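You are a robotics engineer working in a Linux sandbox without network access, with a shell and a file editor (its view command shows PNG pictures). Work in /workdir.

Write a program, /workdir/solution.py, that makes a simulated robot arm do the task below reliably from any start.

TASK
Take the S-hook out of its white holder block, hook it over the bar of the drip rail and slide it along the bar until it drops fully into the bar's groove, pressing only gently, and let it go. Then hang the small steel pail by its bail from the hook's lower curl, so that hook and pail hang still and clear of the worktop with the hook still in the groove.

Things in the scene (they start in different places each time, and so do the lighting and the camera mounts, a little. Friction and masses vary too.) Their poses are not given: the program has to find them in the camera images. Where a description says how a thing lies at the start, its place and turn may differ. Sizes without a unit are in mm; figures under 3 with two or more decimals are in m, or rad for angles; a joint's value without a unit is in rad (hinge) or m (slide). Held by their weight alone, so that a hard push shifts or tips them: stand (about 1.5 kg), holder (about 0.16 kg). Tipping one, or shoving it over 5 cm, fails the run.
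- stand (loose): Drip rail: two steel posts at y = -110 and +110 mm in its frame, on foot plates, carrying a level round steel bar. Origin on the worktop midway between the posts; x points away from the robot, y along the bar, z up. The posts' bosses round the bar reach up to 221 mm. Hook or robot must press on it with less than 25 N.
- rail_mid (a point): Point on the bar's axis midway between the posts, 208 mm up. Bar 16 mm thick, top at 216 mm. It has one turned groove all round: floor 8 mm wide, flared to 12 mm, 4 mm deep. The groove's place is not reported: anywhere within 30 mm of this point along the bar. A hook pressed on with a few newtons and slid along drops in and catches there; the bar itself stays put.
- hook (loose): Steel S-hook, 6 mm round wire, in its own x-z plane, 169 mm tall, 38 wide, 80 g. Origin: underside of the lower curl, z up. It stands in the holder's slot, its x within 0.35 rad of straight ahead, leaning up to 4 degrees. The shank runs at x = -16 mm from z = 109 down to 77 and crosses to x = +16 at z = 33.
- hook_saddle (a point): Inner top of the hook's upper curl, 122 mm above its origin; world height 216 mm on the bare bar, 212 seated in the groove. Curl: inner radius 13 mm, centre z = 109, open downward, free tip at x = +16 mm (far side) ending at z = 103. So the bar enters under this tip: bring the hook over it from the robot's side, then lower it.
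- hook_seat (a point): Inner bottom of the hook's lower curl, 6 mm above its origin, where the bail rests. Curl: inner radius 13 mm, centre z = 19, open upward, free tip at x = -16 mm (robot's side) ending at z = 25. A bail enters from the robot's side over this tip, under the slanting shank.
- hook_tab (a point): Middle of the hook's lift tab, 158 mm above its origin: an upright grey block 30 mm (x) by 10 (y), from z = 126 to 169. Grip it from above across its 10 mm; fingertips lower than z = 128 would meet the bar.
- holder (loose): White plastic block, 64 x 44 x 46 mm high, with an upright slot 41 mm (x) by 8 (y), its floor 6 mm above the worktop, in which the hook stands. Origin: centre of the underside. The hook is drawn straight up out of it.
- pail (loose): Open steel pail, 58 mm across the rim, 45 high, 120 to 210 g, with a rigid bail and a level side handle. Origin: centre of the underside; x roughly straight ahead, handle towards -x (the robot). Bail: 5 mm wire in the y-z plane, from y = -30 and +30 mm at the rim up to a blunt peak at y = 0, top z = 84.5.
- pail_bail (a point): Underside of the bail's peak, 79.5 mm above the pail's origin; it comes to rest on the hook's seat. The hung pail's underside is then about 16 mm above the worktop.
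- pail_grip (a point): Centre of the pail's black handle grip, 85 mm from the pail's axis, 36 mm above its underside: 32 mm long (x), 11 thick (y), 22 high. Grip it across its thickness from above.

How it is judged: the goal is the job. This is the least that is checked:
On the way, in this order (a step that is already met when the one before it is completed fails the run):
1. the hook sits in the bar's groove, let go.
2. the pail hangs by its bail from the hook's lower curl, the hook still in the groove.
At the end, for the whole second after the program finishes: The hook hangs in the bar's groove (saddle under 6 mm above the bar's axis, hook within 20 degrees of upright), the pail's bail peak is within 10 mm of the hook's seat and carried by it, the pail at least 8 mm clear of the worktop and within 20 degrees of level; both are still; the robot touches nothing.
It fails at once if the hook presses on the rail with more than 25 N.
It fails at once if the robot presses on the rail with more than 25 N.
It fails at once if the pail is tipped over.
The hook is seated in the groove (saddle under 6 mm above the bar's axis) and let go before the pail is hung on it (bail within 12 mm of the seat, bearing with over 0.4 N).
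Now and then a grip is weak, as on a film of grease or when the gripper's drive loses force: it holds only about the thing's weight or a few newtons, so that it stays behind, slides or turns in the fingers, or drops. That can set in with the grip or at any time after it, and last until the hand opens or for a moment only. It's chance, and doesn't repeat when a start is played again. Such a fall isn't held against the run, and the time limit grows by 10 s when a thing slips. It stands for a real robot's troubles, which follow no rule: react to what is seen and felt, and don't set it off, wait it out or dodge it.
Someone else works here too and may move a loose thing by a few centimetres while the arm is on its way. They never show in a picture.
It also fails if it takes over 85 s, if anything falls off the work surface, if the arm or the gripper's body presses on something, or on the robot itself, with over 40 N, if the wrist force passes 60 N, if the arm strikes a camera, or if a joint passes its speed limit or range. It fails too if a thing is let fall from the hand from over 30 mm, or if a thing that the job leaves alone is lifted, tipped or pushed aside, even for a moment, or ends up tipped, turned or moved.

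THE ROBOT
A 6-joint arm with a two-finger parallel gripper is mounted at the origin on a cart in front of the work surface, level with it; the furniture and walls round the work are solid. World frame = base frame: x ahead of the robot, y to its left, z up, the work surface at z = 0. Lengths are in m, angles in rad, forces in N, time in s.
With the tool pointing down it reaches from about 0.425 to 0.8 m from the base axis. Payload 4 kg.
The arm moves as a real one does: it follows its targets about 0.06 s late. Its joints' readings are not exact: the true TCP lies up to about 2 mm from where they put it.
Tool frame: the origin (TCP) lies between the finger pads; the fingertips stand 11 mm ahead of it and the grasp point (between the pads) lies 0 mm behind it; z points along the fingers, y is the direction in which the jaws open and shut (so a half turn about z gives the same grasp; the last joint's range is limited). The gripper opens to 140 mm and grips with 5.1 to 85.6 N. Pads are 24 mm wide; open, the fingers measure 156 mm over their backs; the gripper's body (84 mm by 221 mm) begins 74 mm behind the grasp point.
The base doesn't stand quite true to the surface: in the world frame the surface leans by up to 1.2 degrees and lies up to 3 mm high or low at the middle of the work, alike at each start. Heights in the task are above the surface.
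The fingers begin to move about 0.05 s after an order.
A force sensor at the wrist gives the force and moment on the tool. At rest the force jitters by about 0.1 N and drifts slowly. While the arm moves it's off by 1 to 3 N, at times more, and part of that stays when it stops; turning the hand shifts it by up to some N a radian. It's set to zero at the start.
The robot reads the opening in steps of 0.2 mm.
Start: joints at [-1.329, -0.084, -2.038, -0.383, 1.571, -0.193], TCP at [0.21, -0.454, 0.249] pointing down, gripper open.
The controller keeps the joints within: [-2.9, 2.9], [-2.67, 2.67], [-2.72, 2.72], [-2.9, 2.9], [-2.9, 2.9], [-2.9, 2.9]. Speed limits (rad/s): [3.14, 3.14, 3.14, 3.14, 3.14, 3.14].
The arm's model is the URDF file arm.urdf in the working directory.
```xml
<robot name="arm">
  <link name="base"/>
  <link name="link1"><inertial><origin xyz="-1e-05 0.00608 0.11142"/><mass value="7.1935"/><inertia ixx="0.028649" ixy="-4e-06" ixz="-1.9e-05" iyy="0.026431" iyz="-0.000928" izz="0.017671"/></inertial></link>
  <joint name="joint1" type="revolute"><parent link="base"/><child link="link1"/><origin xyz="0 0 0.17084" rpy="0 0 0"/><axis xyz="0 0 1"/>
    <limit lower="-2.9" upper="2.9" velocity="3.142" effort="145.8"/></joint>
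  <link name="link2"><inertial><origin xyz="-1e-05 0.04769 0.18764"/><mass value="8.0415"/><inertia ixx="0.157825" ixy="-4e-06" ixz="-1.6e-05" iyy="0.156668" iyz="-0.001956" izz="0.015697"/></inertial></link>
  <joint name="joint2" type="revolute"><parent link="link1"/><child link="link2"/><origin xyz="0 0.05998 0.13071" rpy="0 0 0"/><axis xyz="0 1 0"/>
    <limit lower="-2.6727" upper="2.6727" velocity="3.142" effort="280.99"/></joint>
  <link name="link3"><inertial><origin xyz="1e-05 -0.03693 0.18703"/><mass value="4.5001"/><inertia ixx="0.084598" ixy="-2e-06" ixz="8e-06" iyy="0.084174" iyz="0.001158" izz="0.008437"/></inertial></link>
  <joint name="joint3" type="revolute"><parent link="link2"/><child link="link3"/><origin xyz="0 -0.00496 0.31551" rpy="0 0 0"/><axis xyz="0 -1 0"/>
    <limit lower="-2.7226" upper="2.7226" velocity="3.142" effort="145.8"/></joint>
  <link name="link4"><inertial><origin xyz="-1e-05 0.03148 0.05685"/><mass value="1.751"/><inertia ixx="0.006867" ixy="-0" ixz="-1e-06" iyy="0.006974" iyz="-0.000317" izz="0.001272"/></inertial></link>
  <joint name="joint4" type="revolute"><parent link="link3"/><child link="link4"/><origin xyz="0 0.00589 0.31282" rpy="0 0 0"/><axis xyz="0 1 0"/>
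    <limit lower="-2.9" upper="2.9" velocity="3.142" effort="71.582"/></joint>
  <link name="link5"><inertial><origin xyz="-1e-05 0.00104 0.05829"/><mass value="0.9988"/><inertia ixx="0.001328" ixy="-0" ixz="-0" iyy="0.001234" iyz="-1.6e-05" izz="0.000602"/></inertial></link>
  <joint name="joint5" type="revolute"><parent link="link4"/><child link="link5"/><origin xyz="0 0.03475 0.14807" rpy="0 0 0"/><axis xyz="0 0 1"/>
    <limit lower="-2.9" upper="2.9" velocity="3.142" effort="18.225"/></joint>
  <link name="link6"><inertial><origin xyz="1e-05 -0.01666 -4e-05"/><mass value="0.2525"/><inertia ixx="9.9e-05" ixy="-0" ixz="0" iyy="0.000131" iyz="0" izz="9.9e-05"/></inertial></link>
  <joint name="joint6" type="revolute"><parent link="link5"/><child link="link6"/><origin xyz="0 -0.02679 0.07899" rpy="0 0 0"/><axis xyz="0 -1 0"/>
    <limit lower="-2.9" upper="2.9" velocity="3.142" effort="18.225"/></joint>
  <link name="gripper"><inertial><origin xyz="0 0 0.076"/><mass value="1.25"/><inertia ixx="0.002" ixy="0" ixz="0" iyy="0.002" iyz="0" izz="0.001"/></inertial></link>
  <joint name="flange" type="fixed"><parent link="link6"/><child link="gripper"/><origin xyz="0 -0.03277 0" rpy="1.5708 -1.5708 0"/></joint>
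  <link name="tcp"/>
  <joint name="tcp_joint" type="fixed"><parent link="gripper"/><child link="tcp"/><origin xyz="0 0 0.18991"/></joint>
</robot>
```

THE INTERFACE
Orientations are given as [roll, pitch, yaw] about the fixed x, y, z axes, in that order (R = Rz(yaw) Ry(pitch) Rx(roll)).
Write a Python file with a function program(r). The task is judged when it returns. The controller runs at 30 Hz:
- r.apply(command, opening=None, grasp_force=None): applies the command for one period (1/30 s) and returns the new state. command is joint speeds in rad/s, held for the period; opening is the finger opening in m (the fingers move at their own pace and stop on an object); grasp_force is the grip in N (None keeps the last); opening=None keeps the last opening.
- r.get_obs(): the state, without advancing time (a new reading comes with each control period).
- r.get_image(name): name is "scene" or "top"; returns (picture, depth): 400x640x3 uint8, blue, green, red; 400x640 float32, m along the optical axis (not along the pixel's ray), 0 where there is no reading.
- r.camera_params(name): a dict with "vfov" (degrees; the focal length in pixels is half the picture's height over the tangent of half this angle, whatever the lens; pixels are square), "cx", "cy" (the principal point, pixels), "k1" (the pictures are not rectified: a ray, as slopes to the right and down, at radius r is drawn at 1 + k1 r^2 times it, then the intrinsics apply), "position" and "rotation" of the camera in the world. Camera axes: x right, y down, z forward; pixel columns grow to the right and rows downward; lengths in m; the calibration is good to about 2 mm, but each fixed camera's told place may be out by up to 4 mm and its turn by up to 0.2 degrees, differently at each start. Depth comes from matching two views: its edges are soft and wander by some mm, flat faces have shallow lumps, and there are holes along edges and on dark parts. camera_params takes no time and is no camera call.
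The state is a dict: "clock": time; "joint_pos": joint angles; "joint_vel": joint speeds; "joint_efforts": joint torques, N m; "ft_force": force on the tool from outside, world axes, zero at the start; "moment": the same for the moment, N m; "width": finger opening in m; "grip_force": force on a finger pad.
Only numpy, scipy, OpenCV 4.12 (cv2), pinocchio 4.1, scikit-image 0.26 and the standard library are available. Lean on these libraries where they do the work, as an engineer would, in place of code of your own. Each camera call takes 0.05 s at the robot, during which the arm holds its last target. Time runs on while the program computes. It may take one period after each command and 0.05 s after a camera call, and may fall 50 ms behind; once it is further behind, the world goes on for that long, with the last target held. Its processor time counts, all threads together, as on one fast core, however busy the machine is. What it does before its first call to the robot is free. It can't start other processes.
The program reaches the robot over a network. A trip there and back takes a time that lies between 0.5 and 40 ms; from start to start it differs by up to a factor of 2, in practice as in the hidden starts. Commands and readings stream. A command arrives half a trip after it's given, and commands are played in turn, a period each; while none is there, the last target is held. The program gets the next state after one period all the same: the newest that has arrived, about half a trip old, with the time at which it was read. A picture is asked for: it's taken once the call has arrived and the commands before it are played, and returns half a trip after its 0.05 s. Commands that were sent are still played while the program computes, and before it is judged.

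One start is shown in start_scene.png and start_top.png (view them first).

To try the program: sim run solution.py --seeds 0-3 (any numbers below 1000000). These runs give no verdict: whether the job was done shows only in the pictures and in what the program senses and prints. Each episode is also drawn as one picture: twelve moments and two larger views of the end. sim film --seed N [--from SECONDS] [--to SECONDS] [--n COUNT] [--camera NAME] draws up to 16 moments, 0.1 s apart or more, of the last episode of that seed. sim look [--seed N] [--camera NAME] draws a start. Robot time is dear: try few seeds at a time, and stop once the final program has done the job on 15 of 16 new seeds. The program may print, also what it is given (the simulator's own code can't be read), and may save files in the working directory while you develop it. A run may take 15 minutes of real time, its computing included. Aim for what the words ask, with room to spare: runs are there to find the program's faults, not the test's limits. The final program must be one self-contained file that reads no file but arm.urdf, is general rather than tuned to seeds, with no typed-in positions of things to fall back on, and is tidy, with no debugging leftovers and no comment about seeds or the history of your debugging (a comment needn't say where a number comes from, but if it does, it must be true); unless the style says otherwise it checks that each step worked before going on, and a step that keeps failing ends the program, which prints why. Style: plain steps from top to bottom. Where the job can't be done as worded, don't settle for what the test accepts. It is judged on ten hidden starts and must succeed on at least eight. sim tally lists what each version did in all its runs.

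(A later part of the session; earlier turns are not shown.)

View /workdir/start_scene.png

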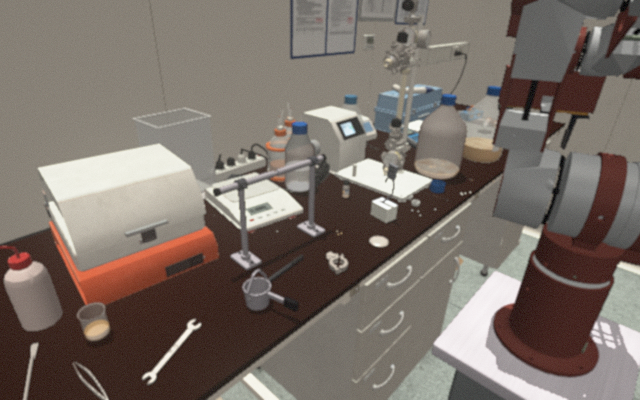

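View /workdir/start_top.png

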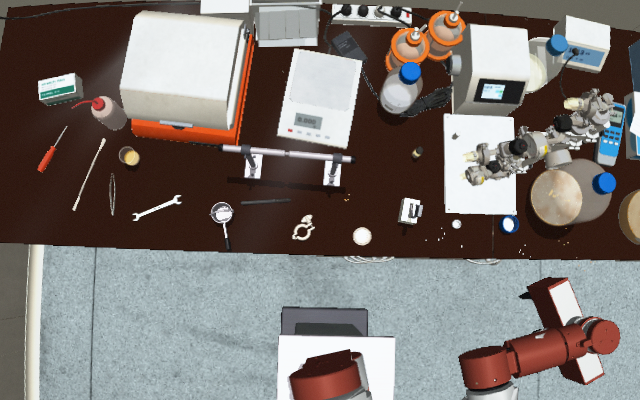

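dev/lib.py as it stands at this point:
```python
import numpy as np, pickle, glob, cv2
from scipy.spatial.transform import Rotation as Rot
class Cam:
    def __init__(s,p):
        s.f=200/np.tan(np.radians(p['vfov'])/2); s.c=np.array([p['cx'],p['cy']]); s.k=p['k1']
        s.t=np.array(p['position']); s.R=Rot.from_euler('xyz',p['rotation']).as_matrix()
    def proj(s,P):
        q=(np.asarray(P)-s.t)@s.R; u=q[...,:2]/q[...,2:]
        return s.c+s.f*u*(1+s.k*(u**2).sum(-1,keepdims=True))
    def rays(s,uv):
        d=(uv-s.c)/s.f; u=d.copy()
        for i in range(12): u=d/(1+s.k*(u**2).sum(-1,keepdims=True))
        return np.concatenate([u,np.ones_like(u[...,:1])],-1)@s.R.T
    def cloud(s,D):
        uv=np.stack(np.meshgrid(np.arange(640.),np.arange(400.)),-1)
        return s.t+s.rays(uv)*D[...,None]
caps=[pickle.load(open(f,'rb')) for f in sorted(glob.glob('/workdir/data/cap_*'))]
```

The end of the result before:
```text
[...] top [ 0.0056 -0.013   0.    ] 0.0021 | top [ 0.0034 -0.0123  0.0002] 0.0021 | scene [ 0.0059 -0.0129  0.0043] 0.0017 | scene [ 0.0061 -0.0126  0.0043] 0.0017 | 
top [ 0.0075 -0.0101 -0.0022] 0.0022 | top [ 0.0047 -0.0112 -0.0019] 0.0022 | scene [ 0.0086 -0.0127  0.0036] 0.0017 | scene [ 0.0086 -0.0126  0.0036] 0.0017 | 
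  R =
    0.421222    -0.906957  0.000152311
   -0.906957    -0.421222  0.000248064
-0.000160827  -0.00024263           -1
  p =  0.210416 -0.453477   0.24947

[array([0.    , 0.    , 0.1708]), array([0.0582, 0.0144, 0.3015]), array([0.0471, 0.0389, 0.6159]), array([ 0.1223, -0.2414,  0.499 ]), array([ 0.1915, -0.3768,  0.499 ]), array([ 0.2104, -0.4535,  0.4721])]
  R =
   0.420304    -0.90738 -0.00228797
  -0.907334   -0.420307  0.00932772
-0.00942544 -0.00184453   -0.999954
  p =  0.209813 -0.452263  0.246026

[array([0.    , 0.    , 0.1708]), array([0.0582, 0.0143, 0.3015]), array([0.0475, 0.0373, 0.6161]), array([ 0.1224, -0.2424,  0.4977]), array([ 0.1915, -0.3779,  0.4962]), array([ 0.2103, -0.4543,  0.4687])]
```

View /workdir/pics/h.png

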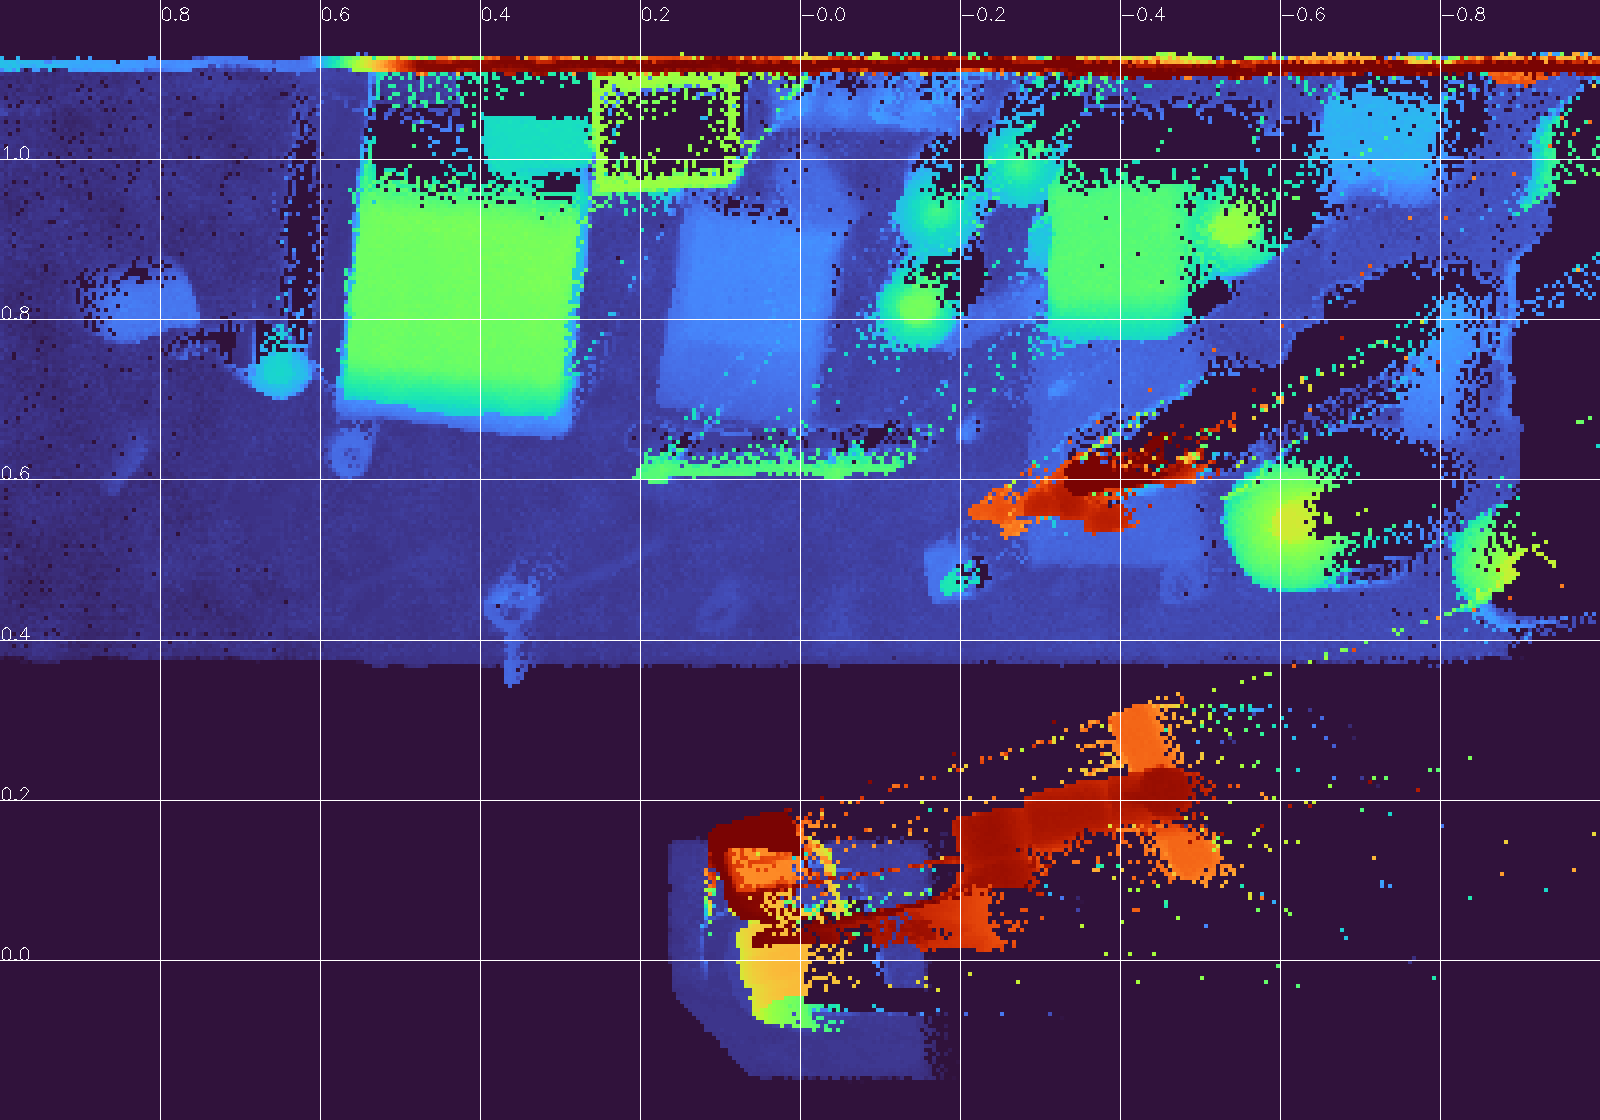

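```bash
cd /workdir/dev; cat > mv.py <<'E'
import numpy as np, pickle, pinocchio as pin
from scipy.spatial.transform import Rotation as Rot
m=pin.buildModelFromUrdf('arm.urdf'); dd=m.createData(); F=m.getFrameId('tcp')
def fk(q):
    pin.framesForwardKinematics(m,dd,q); return dd.oMf[F].copy()
def ik(T,q):
    q=q.copy()
    for i in range(30):
        e=pin.log6(fk(q).actInv(T)).vector
        if np.linalg.norm(e)<1e-7: break
        J=pin.computeFrameJacobian(m,dd,q,F); q+=np.clip(np.linalg.solve(J,e),-.3,.3)
    return q
def program(r):
    q=np.array(r.get_obs()['joint_pos']); log=[]; pics=[]
    def step(qn,**k):
        nonlocal q
        o=r.apply((qn-q)*30,**k); q=qn; log.append((q.copy(),o))
    def go(p,yaw,T,pitch=0):
        A=fk(q); B=pin.SE3(Rot.from_euler('xyz',[np.pi,pitch,yaw]).as_matrix(),np.array(p)); n=int(T*30)
        w=pin.log3(A.rotation.T@B.rotation)
        for i in range(1,n+1):
            s=i/n; s=s**3*(10-15*s+6*s*s)
            step(ik(pin.SE3(A.rotation@pin.exp3(w*s),A.translation+s*(B.translation-A.translation)),q))
    def wait(T,**k):
        for i in range(int(T*30)): step(q,**k)
    def snap():
        pics.append((r.get_obs(),{n:r.get_image(n) for n in ('top','scene')}))
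    wait(.5); snap()
    go([.36,-.1,.26],-.3,1.6); wait(.3)
    go([.47,.08,.2],0,1.2); wait(1); snap()
    wait(2,opening=.04); snap()
    wait(1,opening=.0,grasp_force=40); snap()
    go([.47,.08,.18],0,2); wait(.7)
    go([.47,.1,.18],0,2); wait(.7)
    go([.47,.08,.18],0,2); wait(.7)
    go([.47,.08,.2],0,2); wait(.7)
    go([.49,.08,.2],0,2); wait(.7)
    go([.47,.08,.12],0.8,1.5); wait(.5); snap()
    go([.47,.08,.12],-0.7,1.5); wait(.5); snap()
    go([.47,.08,.12],0,1.5); wait(.5); snap()
    pickle.dump((log,pics,{n:r.camera_params(n) for n in ('top','scene')}),open('/workdir/data/mv.pkl','wb'))
E
cd ..; sim run dev/mv.py --seeds 0; cd dev; python3 -c "import matplotlib" ; cat > plot.py <<'E'
import numpy as np, cv2
def plot(t,panels,fn,W=1800,H=220):
    out=[]
    for name,Y in panels:
        Y=np.asarray(Y,float).reshape(len(t),-1); im=np.full((H,W,3),255,np.uint8)
        lo,hi=np.nanmin(Y),np.nanmax(Y); hi+=1e-9
        X=(np.asarray(t)-t[0])/(t[-1]-t[0])*(W-80)+70
        for v in np.linspace(lo,hi,5):
            y=int(H-12-(v-lo)/(hi-lo)*(H-30)); cv2.line(im,(70,y),(W,y),(225,)*3); cv2.putText(im,f'{v:.3g}',(0,y+4),0,.45,(0,0,0))
        st=1 if t[-1]-t[0]<35 else 2
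        for s in range(int(t[0])+1,int(t[-1])+1,st):
            x=int((s-t[0])/(t[-1]-t[0])*(W-80)+70); cv2.line(im,(x,0),(x,H),(225,)*3); cv2.putText(im,str(s),(x,H-1),0,.4,(0,0,0))
        for k,c in zip(range(Y.shape[1]),[(0,0,255),(0,160,0),(255,0,0),(0,160,200),(200,0,200),(0,0,0)]):
            cv2.polylines(im,[np.c_[X,H-12-(Y[:,k]-lo)/(hi-lo)*(H-30)].astype(np.int32)],False,c,1,cv2.LINE_AA)
        cv2.putText(im,name,(80,14),0,.55,(0,0,0)); out.append(im)
    cv2.imwrite(fn,np.vstack(out))
E
cat > v3.py <<'E'
from lib import *; from plot import plot
import os; os.chdir('..')
from mv import fk
log,pics,cp=pickle.load(open('data/mv.pkl','rb'))
t=[o['clock'] for q,o in log]
pc=np.array([fk(q).translation for q,o in log]); pm=np.array([fk(o['joint_pos']).translation for q,o in log])
plot(t,[('pos',pm),('err mm',np.clip((pm-pc)*1e3,-2,2)),('F',[o['ft_force'] for q,o in log]),('M',[o['moment'] for q,o in log]),('w',[o['width'] for q,o in log]),('g',[o['grip_force'] for q,o in log])],'pics/p.png')
ims=[]
for o,d in pics[1:]:
    u=Cam(cp['scene']).proj(fk(o['joint_pos']).translation); x,y=u.astype(int)
    im=cv2.resize(d['scene'][0][y-80:y+30,x-55:x+55],None,fx=6,fy=6,interpolation=cv2.INTER_CUBIC)
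    cv2.circle(im,tuple(((u-[x-55,y-80]+.5)*6).astype(int)),3,(0,255,0)); ims.append(im)
cv2.imwrite('pics/a.png',np.vstack([np.hstack(ims[:3]),np.hstack(ims[3:])]))
cv2.imwrite('pics/b.png',cv2.resize(np.hstack([pics[1][1]['top'][0],pics[1][1]['scene'][0]]),None,fx=1.5,fy=1.5))
for d in caps[:3]:
  P=np.vstack([Cam(d[n+'_p']).cloud(d[n][0][1])[d[n][0][1]>0] for n in ('top','scene')])
  for z in np.arange(.2,.7,.05):
    k=P[(P[:,2]>z)&(P[:,2]<z+.05)&(P[:,0]>.42)&(P[:,0]<.65)&(P[:,1]<-.16)&(P[:,1]>-.6)]
    if len(k)>10: print(round(z,2),np.sort(k[:,1])[-5].round(3),np.sort(k[:,0])[5].round(3),end=' | ')
  print()
E
python3 v3.py
```

View /workdir/pics/p.png

View /workdir/pics/a.png

View /workdir/pics/b.png

```text
seed 0: ran (29.62 s, 0.06 s of it while the program computed)
  peaks (forces smoothed over 0.04 s; joint_speed as a share of its limit): {'wrist_N': 1.44, 'joint_speed': 0.59}
seed 0 drawn, picture: /workdir/pics/film_7_0.png
1 run
0.2 -0.303 0.475 | 0.25 -0.326 0.52 | 0.3 -0.325 0.538 | 0.35 -0.261 0.543 | 0.4 -0.216 0.531 | 0.45 -0.22 0.536 | 0.5 -0.284 0.537 | 0.55 -0.337 0.584 | 0.6 -0.337 0.591 | 0.65 -0.331 0.589 | 
0.2 -0.282 0.473 | 0.25 -0.26 0.517 | 0.3 -0.253 0.537 | 0.35 -0.232 0.541 | 0.4 -0.215 0.53 | 0.45 -0.221 0.534 | 0.5 -0.283 0.538 | 0.55 -0.338 0.579 | 0.6 -0.331 0.594 | 0.65 -0.327 0.593 | 
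0.2 -0.301 0.472 | 0.25 -0.315 0.516 | 0.3 -0.309 0.53 | 0.35 -0.242 0.539 | 0.4 -0.211 0.526 | 0.45 -0.237 0.534 | 0.5 -0.281 0.536 | 0.55 -0.336 0.58 | 0.6 -0.329 0.587 | 0.65 -0.325 0.588 | 
Traceback (most recent call last):
  File "<string>", line 1, in <module>
    import matplotlib
ModuleNotFoundError: No module named 'matplotlib'
```

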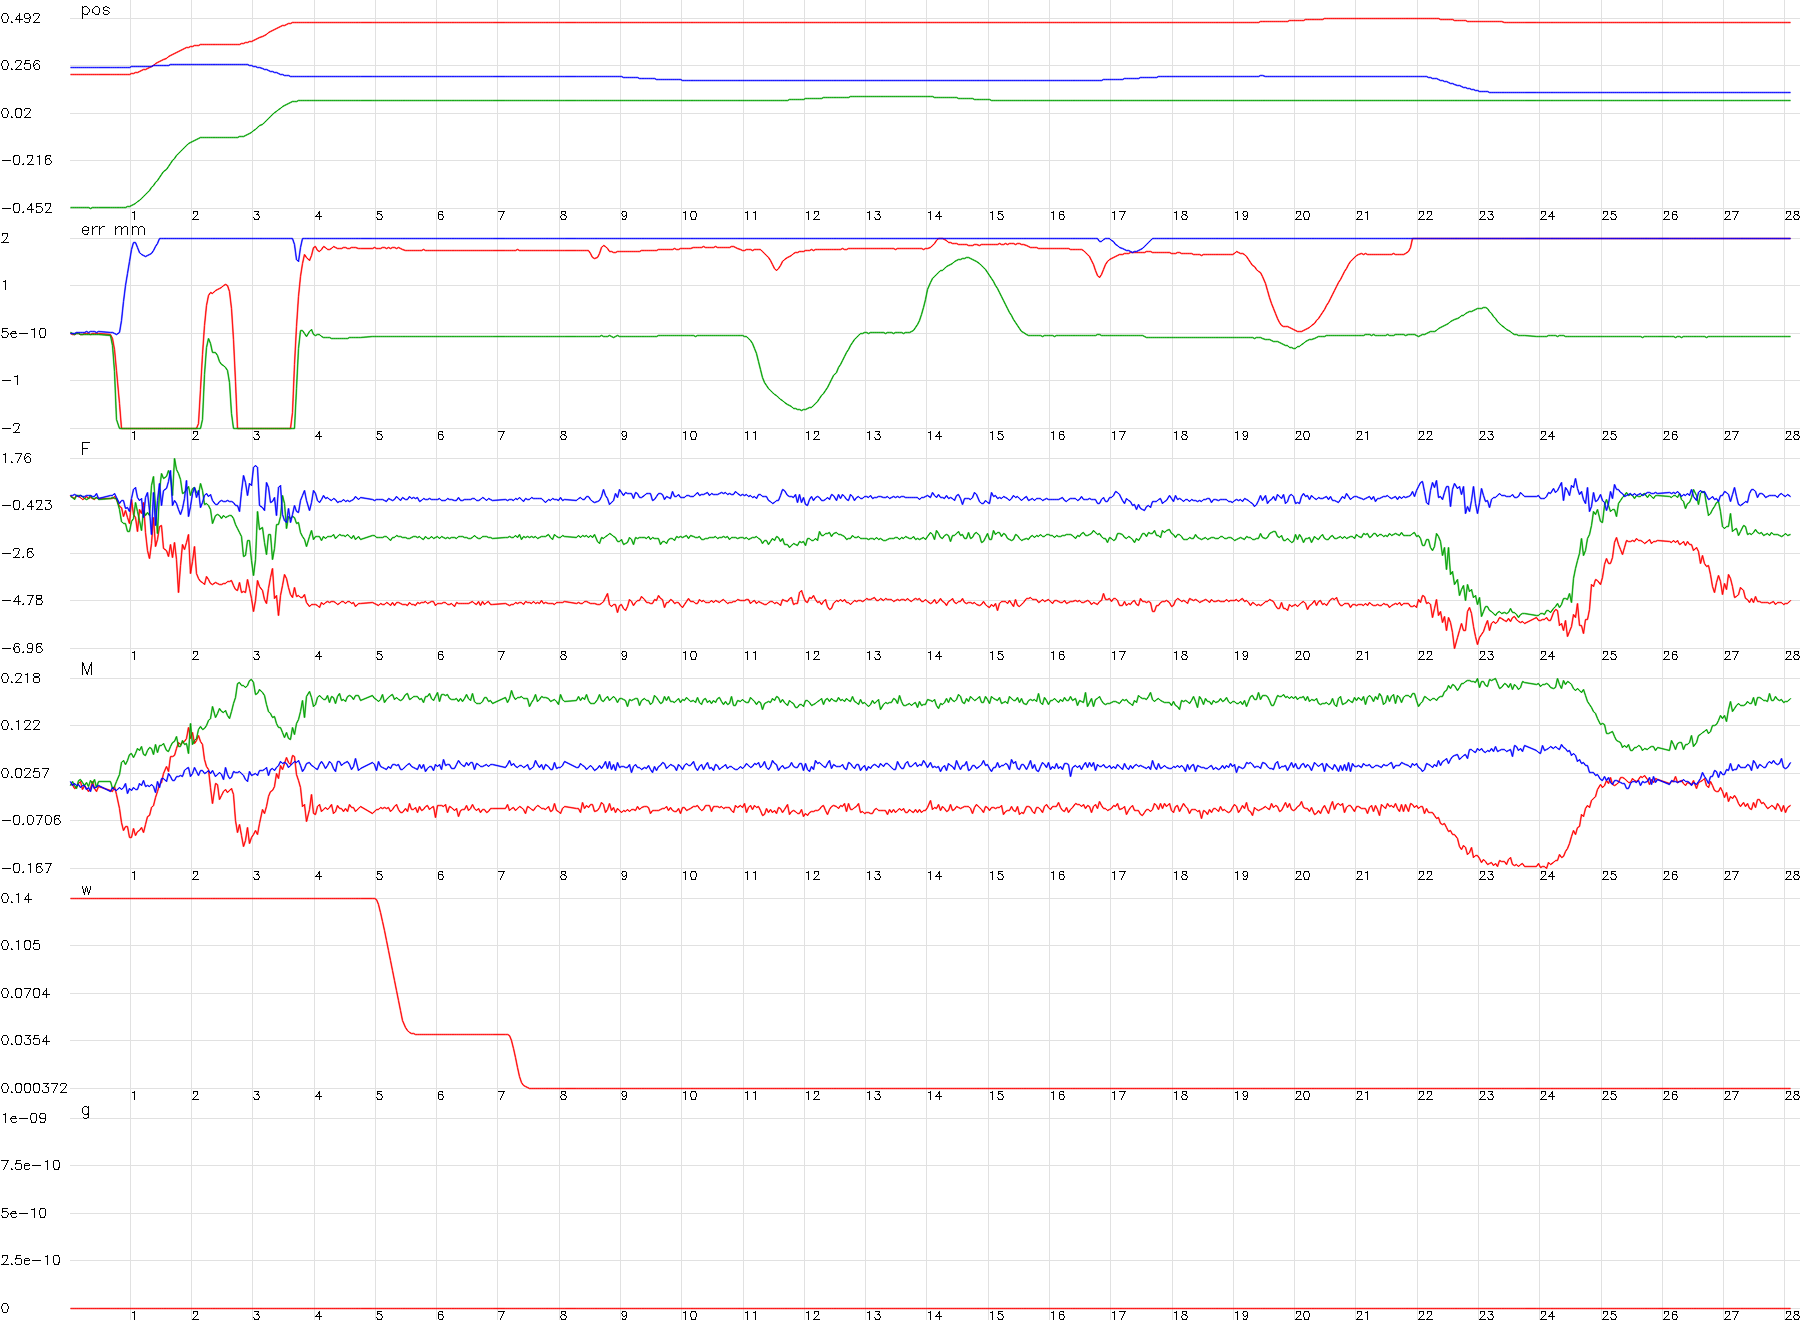

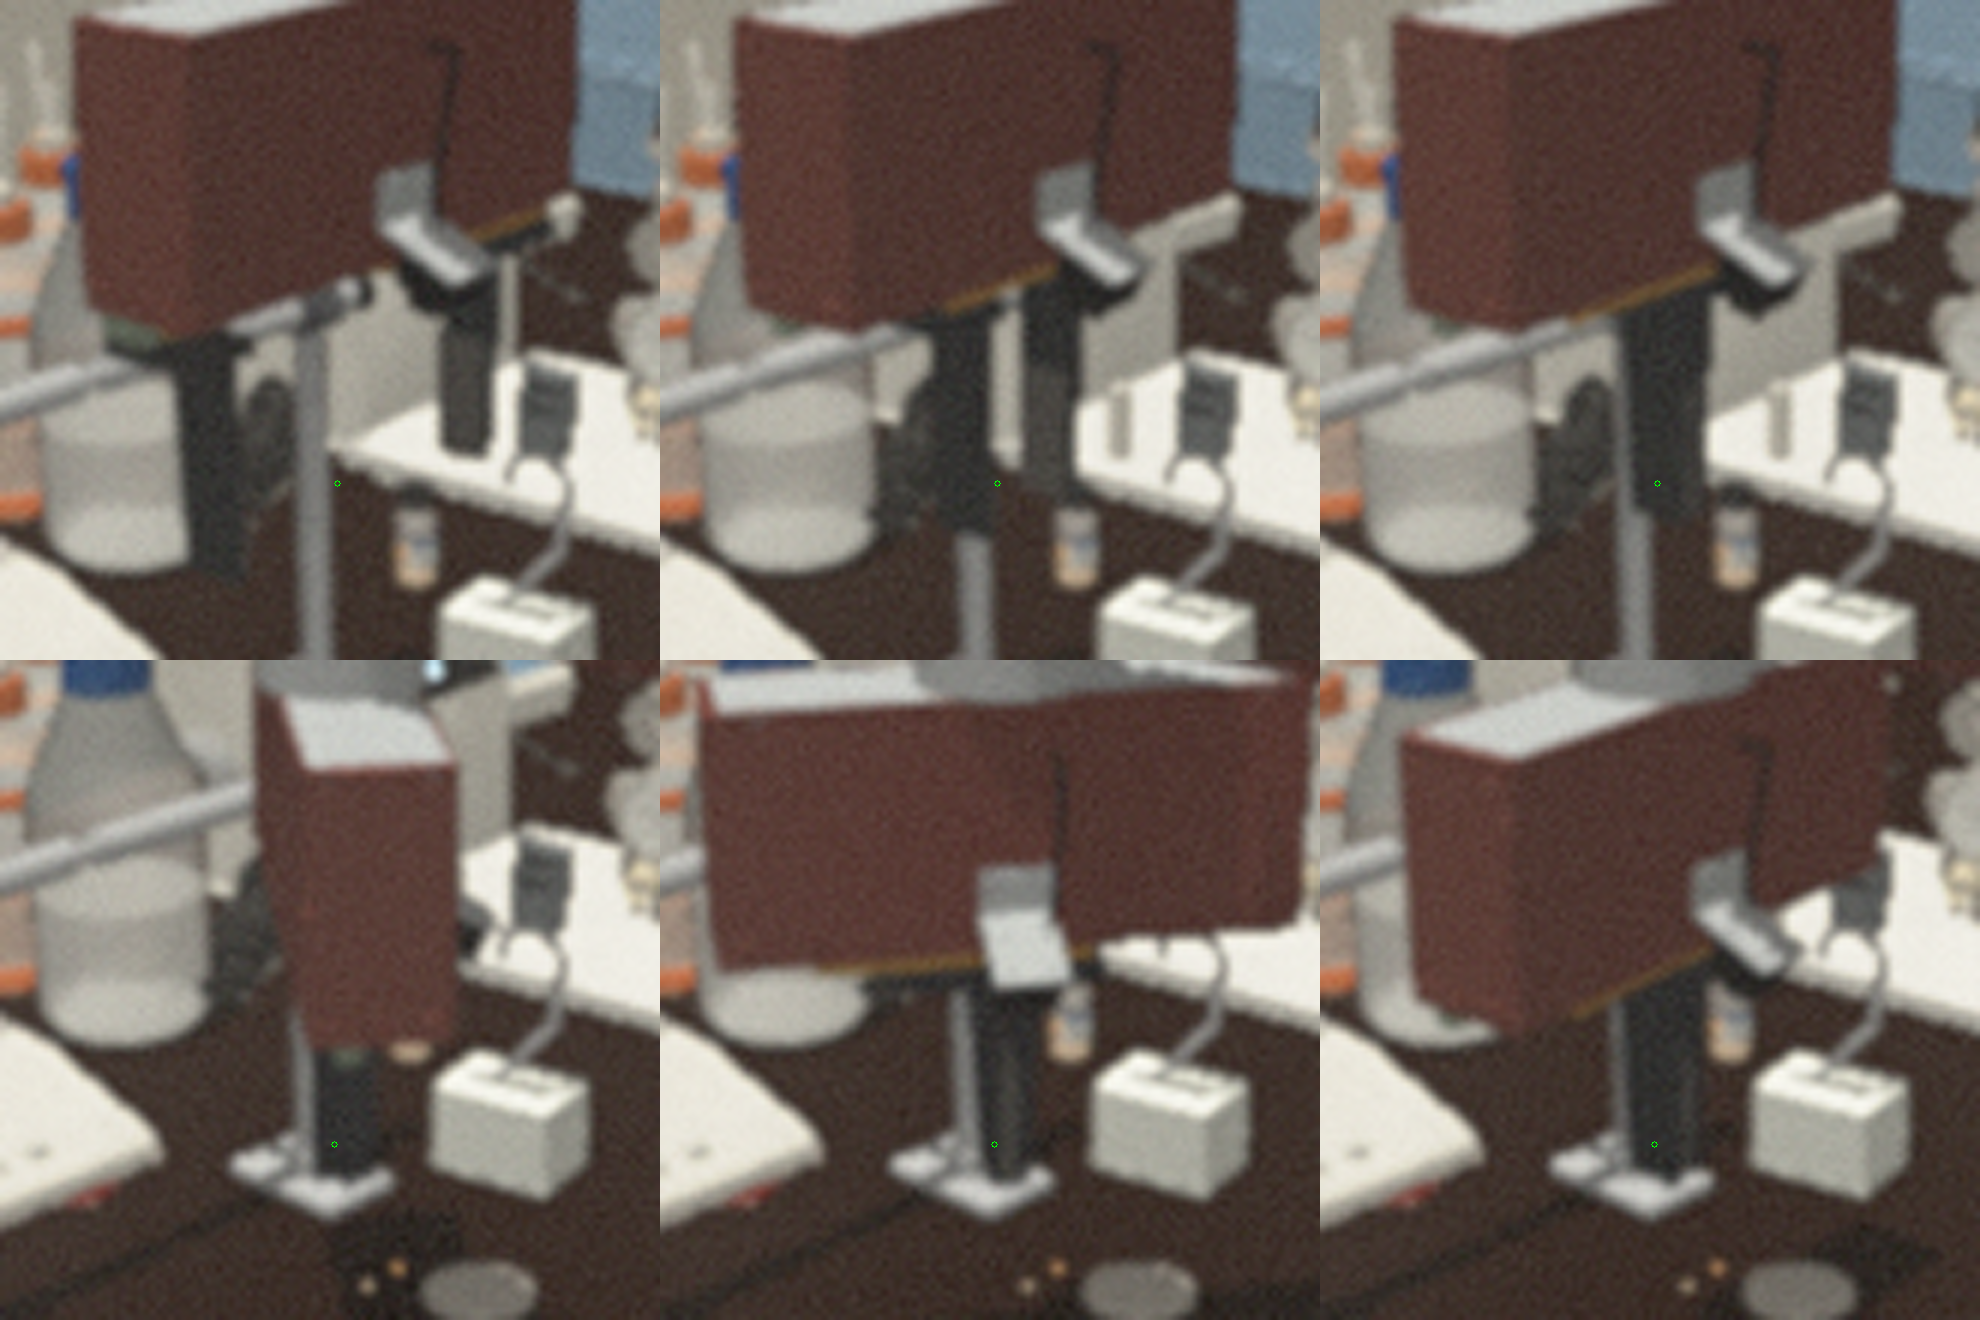

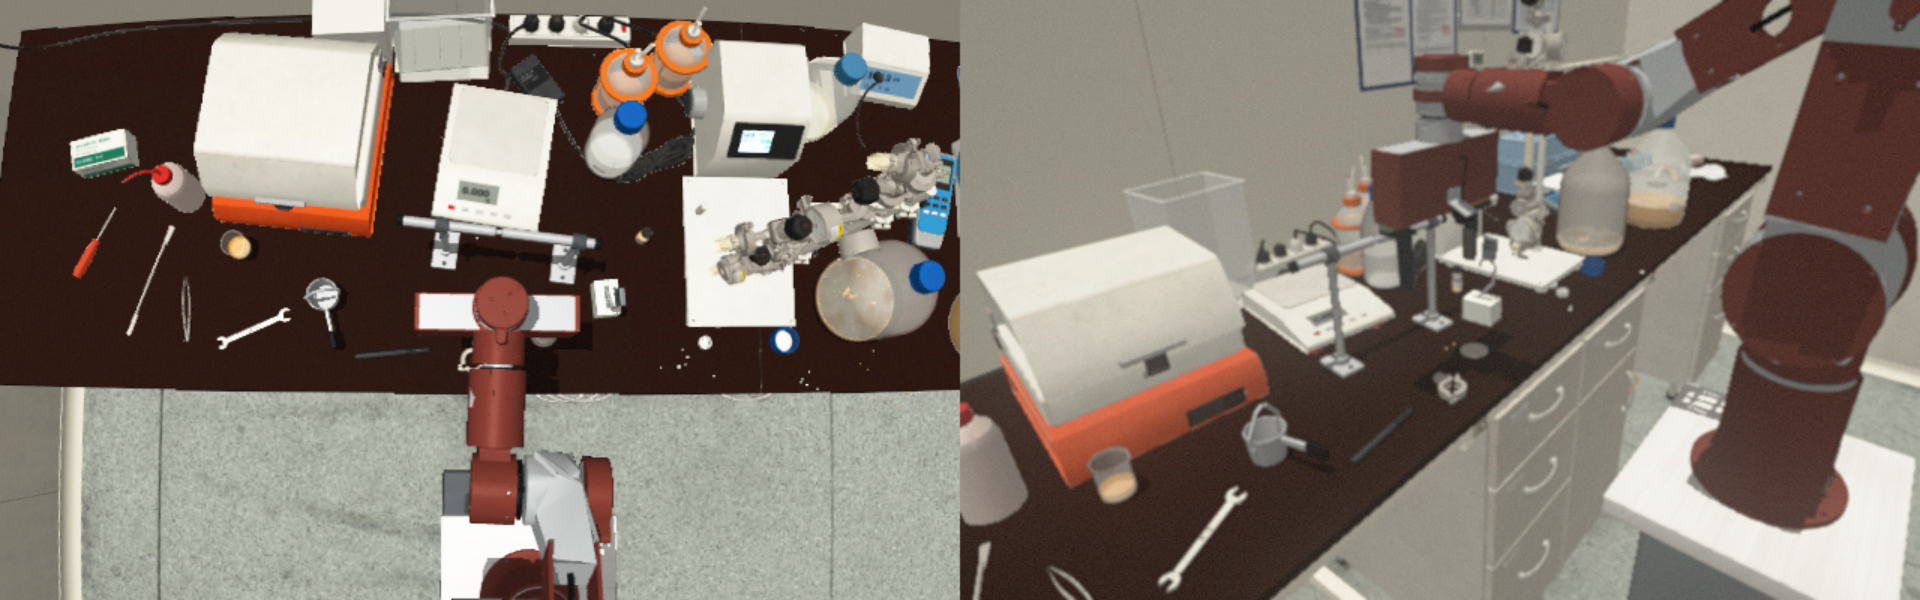

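```bash
cd /workdir/dev; cat > v4.py <<'E'
from lib import *; from plot import plot
import os; os.chdir('..')
from mv import fk
np.set_printoptions(precision=4,suppress=True)
log,pics,cp=pickle.load(open('data/mv.pkl','rb'))
for i in (0,5,12,115,150,250,330,400,480,560,640,690,750,len(log)-1): print(log[i][1]['clock'],log[i][1]['joint_pos']-log[i][0],log[i][0])
ims=[]
for o,d in [pics[i] for i in (1,4,5)]:
  for n in ('top','scene'):
    T=fk(o['joint_pos']); c=Cam(cp[n]); D=d[n][1]; P=c.cloud(D); L=(P-T.translation)@T.rotation
    k=(D>0)&(abs(L[...,0])<.02)&(abs(L[...,1])>.06)&(abs(L[...,1])<.1)&(L[...,2]<-.15)&(L[...,2]>-.22)&(d[n][0].min(2)>150)
    print(n,k.sum(),np.median(L[k][:,2]))
    u=c.proj(T.act(np.array([0,0,-.15]))); x,y=u.astype(int); y=max(y,60)
    im=cv2.resize(d[n][0][y-60:y+60,x-60:x+60],None,fx=5,fy=5,interpolation=cv2.INTER_CUBIC)
    for sx in (-1,1):
      for sy in (-1,1):
        for z in (-.074,-.18):
          u=c.proj(T.act(np.array([sx*.03,sy*.1105,z])))
          cv2.circle(im,tuple(((u-[x-60,y-60]+.5)*5).astype(int)),3,(0,255,0))
    ims.append(im)
cv2.imwrite('pics/a.png',np.vstack([np.hstack(ims[::2]),np.hstack(ims[1::2])]))
ims=[]
for k,(x,y),(a,b) in ((0,(255,305),(228,229)),(4,(250,303),(202,231)),(2,(236,268),(210,195)),(1,(198,268),(210,187))):
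    d=caps[k]
    for n,(x,y) in (('scene',(x,y)),('top',(a,b))):
        im=np.mean([a[0] for a in d[n]],0).astype(np.uint8)
        ims.append(cv2.resize(im[y-45:y+45,x-35:x+35],None,fx=7,fy=7,interpolation=cv2.INTER_CUBIC))
cv2.imwrite('pics/b.png',np.vstack([np.hstack(ims[::2]),np.hstack(ims[1::2])]))
E
python3 v4.py
```

View /workdir/pics/a.png

View /workdir/pics/b.png

```text
0.0167 [-0.  0. -0.  0. -0.  0.] [-1.3295 -0.079  -2.038  -0.3786  1.5708 -0.1925]
0.1833 [-0.  0.  0.  0. -0.  0.] [-1.3295 -0.079  -2.038  -0.3786  1.5708 -0.1925]
0.4167 [-0.      0.      0.0001 -0.     -0.      0.    ] [-1.3295 -0.079  -2.038  -0.3786  1.5708 -0.1925]
4.0167 [ 0.0001 -0.0044  0.0004 -0.0049 -0.0002  0.0001] [-0.0334 -0.0785 -2.211  -0.5617  1.5708 -0.0334]
5.35 [-0.     -0.0048  0.0003 -0.0048 -0.      0.0001] [-0.0334 -0.0785 -2.211  -0.5617  1.5708 -0.0334]
9.0167 [-0.     -0.008   0.0026  0.0009 -0.      0.    ] [-0.0334 -0.0661 -2.2217 -0.5848  1.5708 -0.0334]
11.6833 [-0.0031 -0.0055 -0.0012 -0.0046  0.     -0.0029] [-0.0222 -0.0301 -2.2435 -0.6425  1.5708 -0.0222]
14.0167 [ 0.0019 -0.0041  0.0007 -0.0047  0.0001  0.0017] [ 0.0073 -0.0214 -2.235  -0.6428  1.5708  0.0073]
16.6833 [ 0.     -0.0038 -0.0011 -0.0063 -0.0001  0.    ] [-0.0334 -0.0349 -2.2452 -0.6395  1.5708 -0.0334]
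19.35 [-0.0001 -0.0065 -0.0009 -0.0045 -0.0001 -0.    ] [-0.0334 -0.0767 -2.2094 -0.5619  1.5708 -0.0334]
22.0167 [ 0.     -0.0079  0.0076  0.0033 -0.      0.0222] [-0.0321 -0.0085 -2.1575 -0.5782  1.5708 -0.0659]
23.6833 [ 0.     -0.0045  0.0003 -0.0047  0.      0.    ] [-0.0334  0.1423 -2.3252 -0.8967  1.5708 -0.8334]
25.85 [-0.     -0.0046  0.0001 -0.0047 -0.     -0.    ] [-0.0334  0.1423 -2.3252 -0.8967  1.5708  0.6666]
28.0833 [-0.     -0.0048  0.0001 -0.0048  0.      0.    ] [-0.0334  0.1423 -2.3252 -0.8967  1.5708 -0.0334]
top 769 -0.19029668174338604
scene 88 -0.18887303314370013
top 654 -0.18998553789900227
scene 100 -0.18783580514449252
top 642 -0.18989310017527034
scene 106 -0.18814828245511372
```

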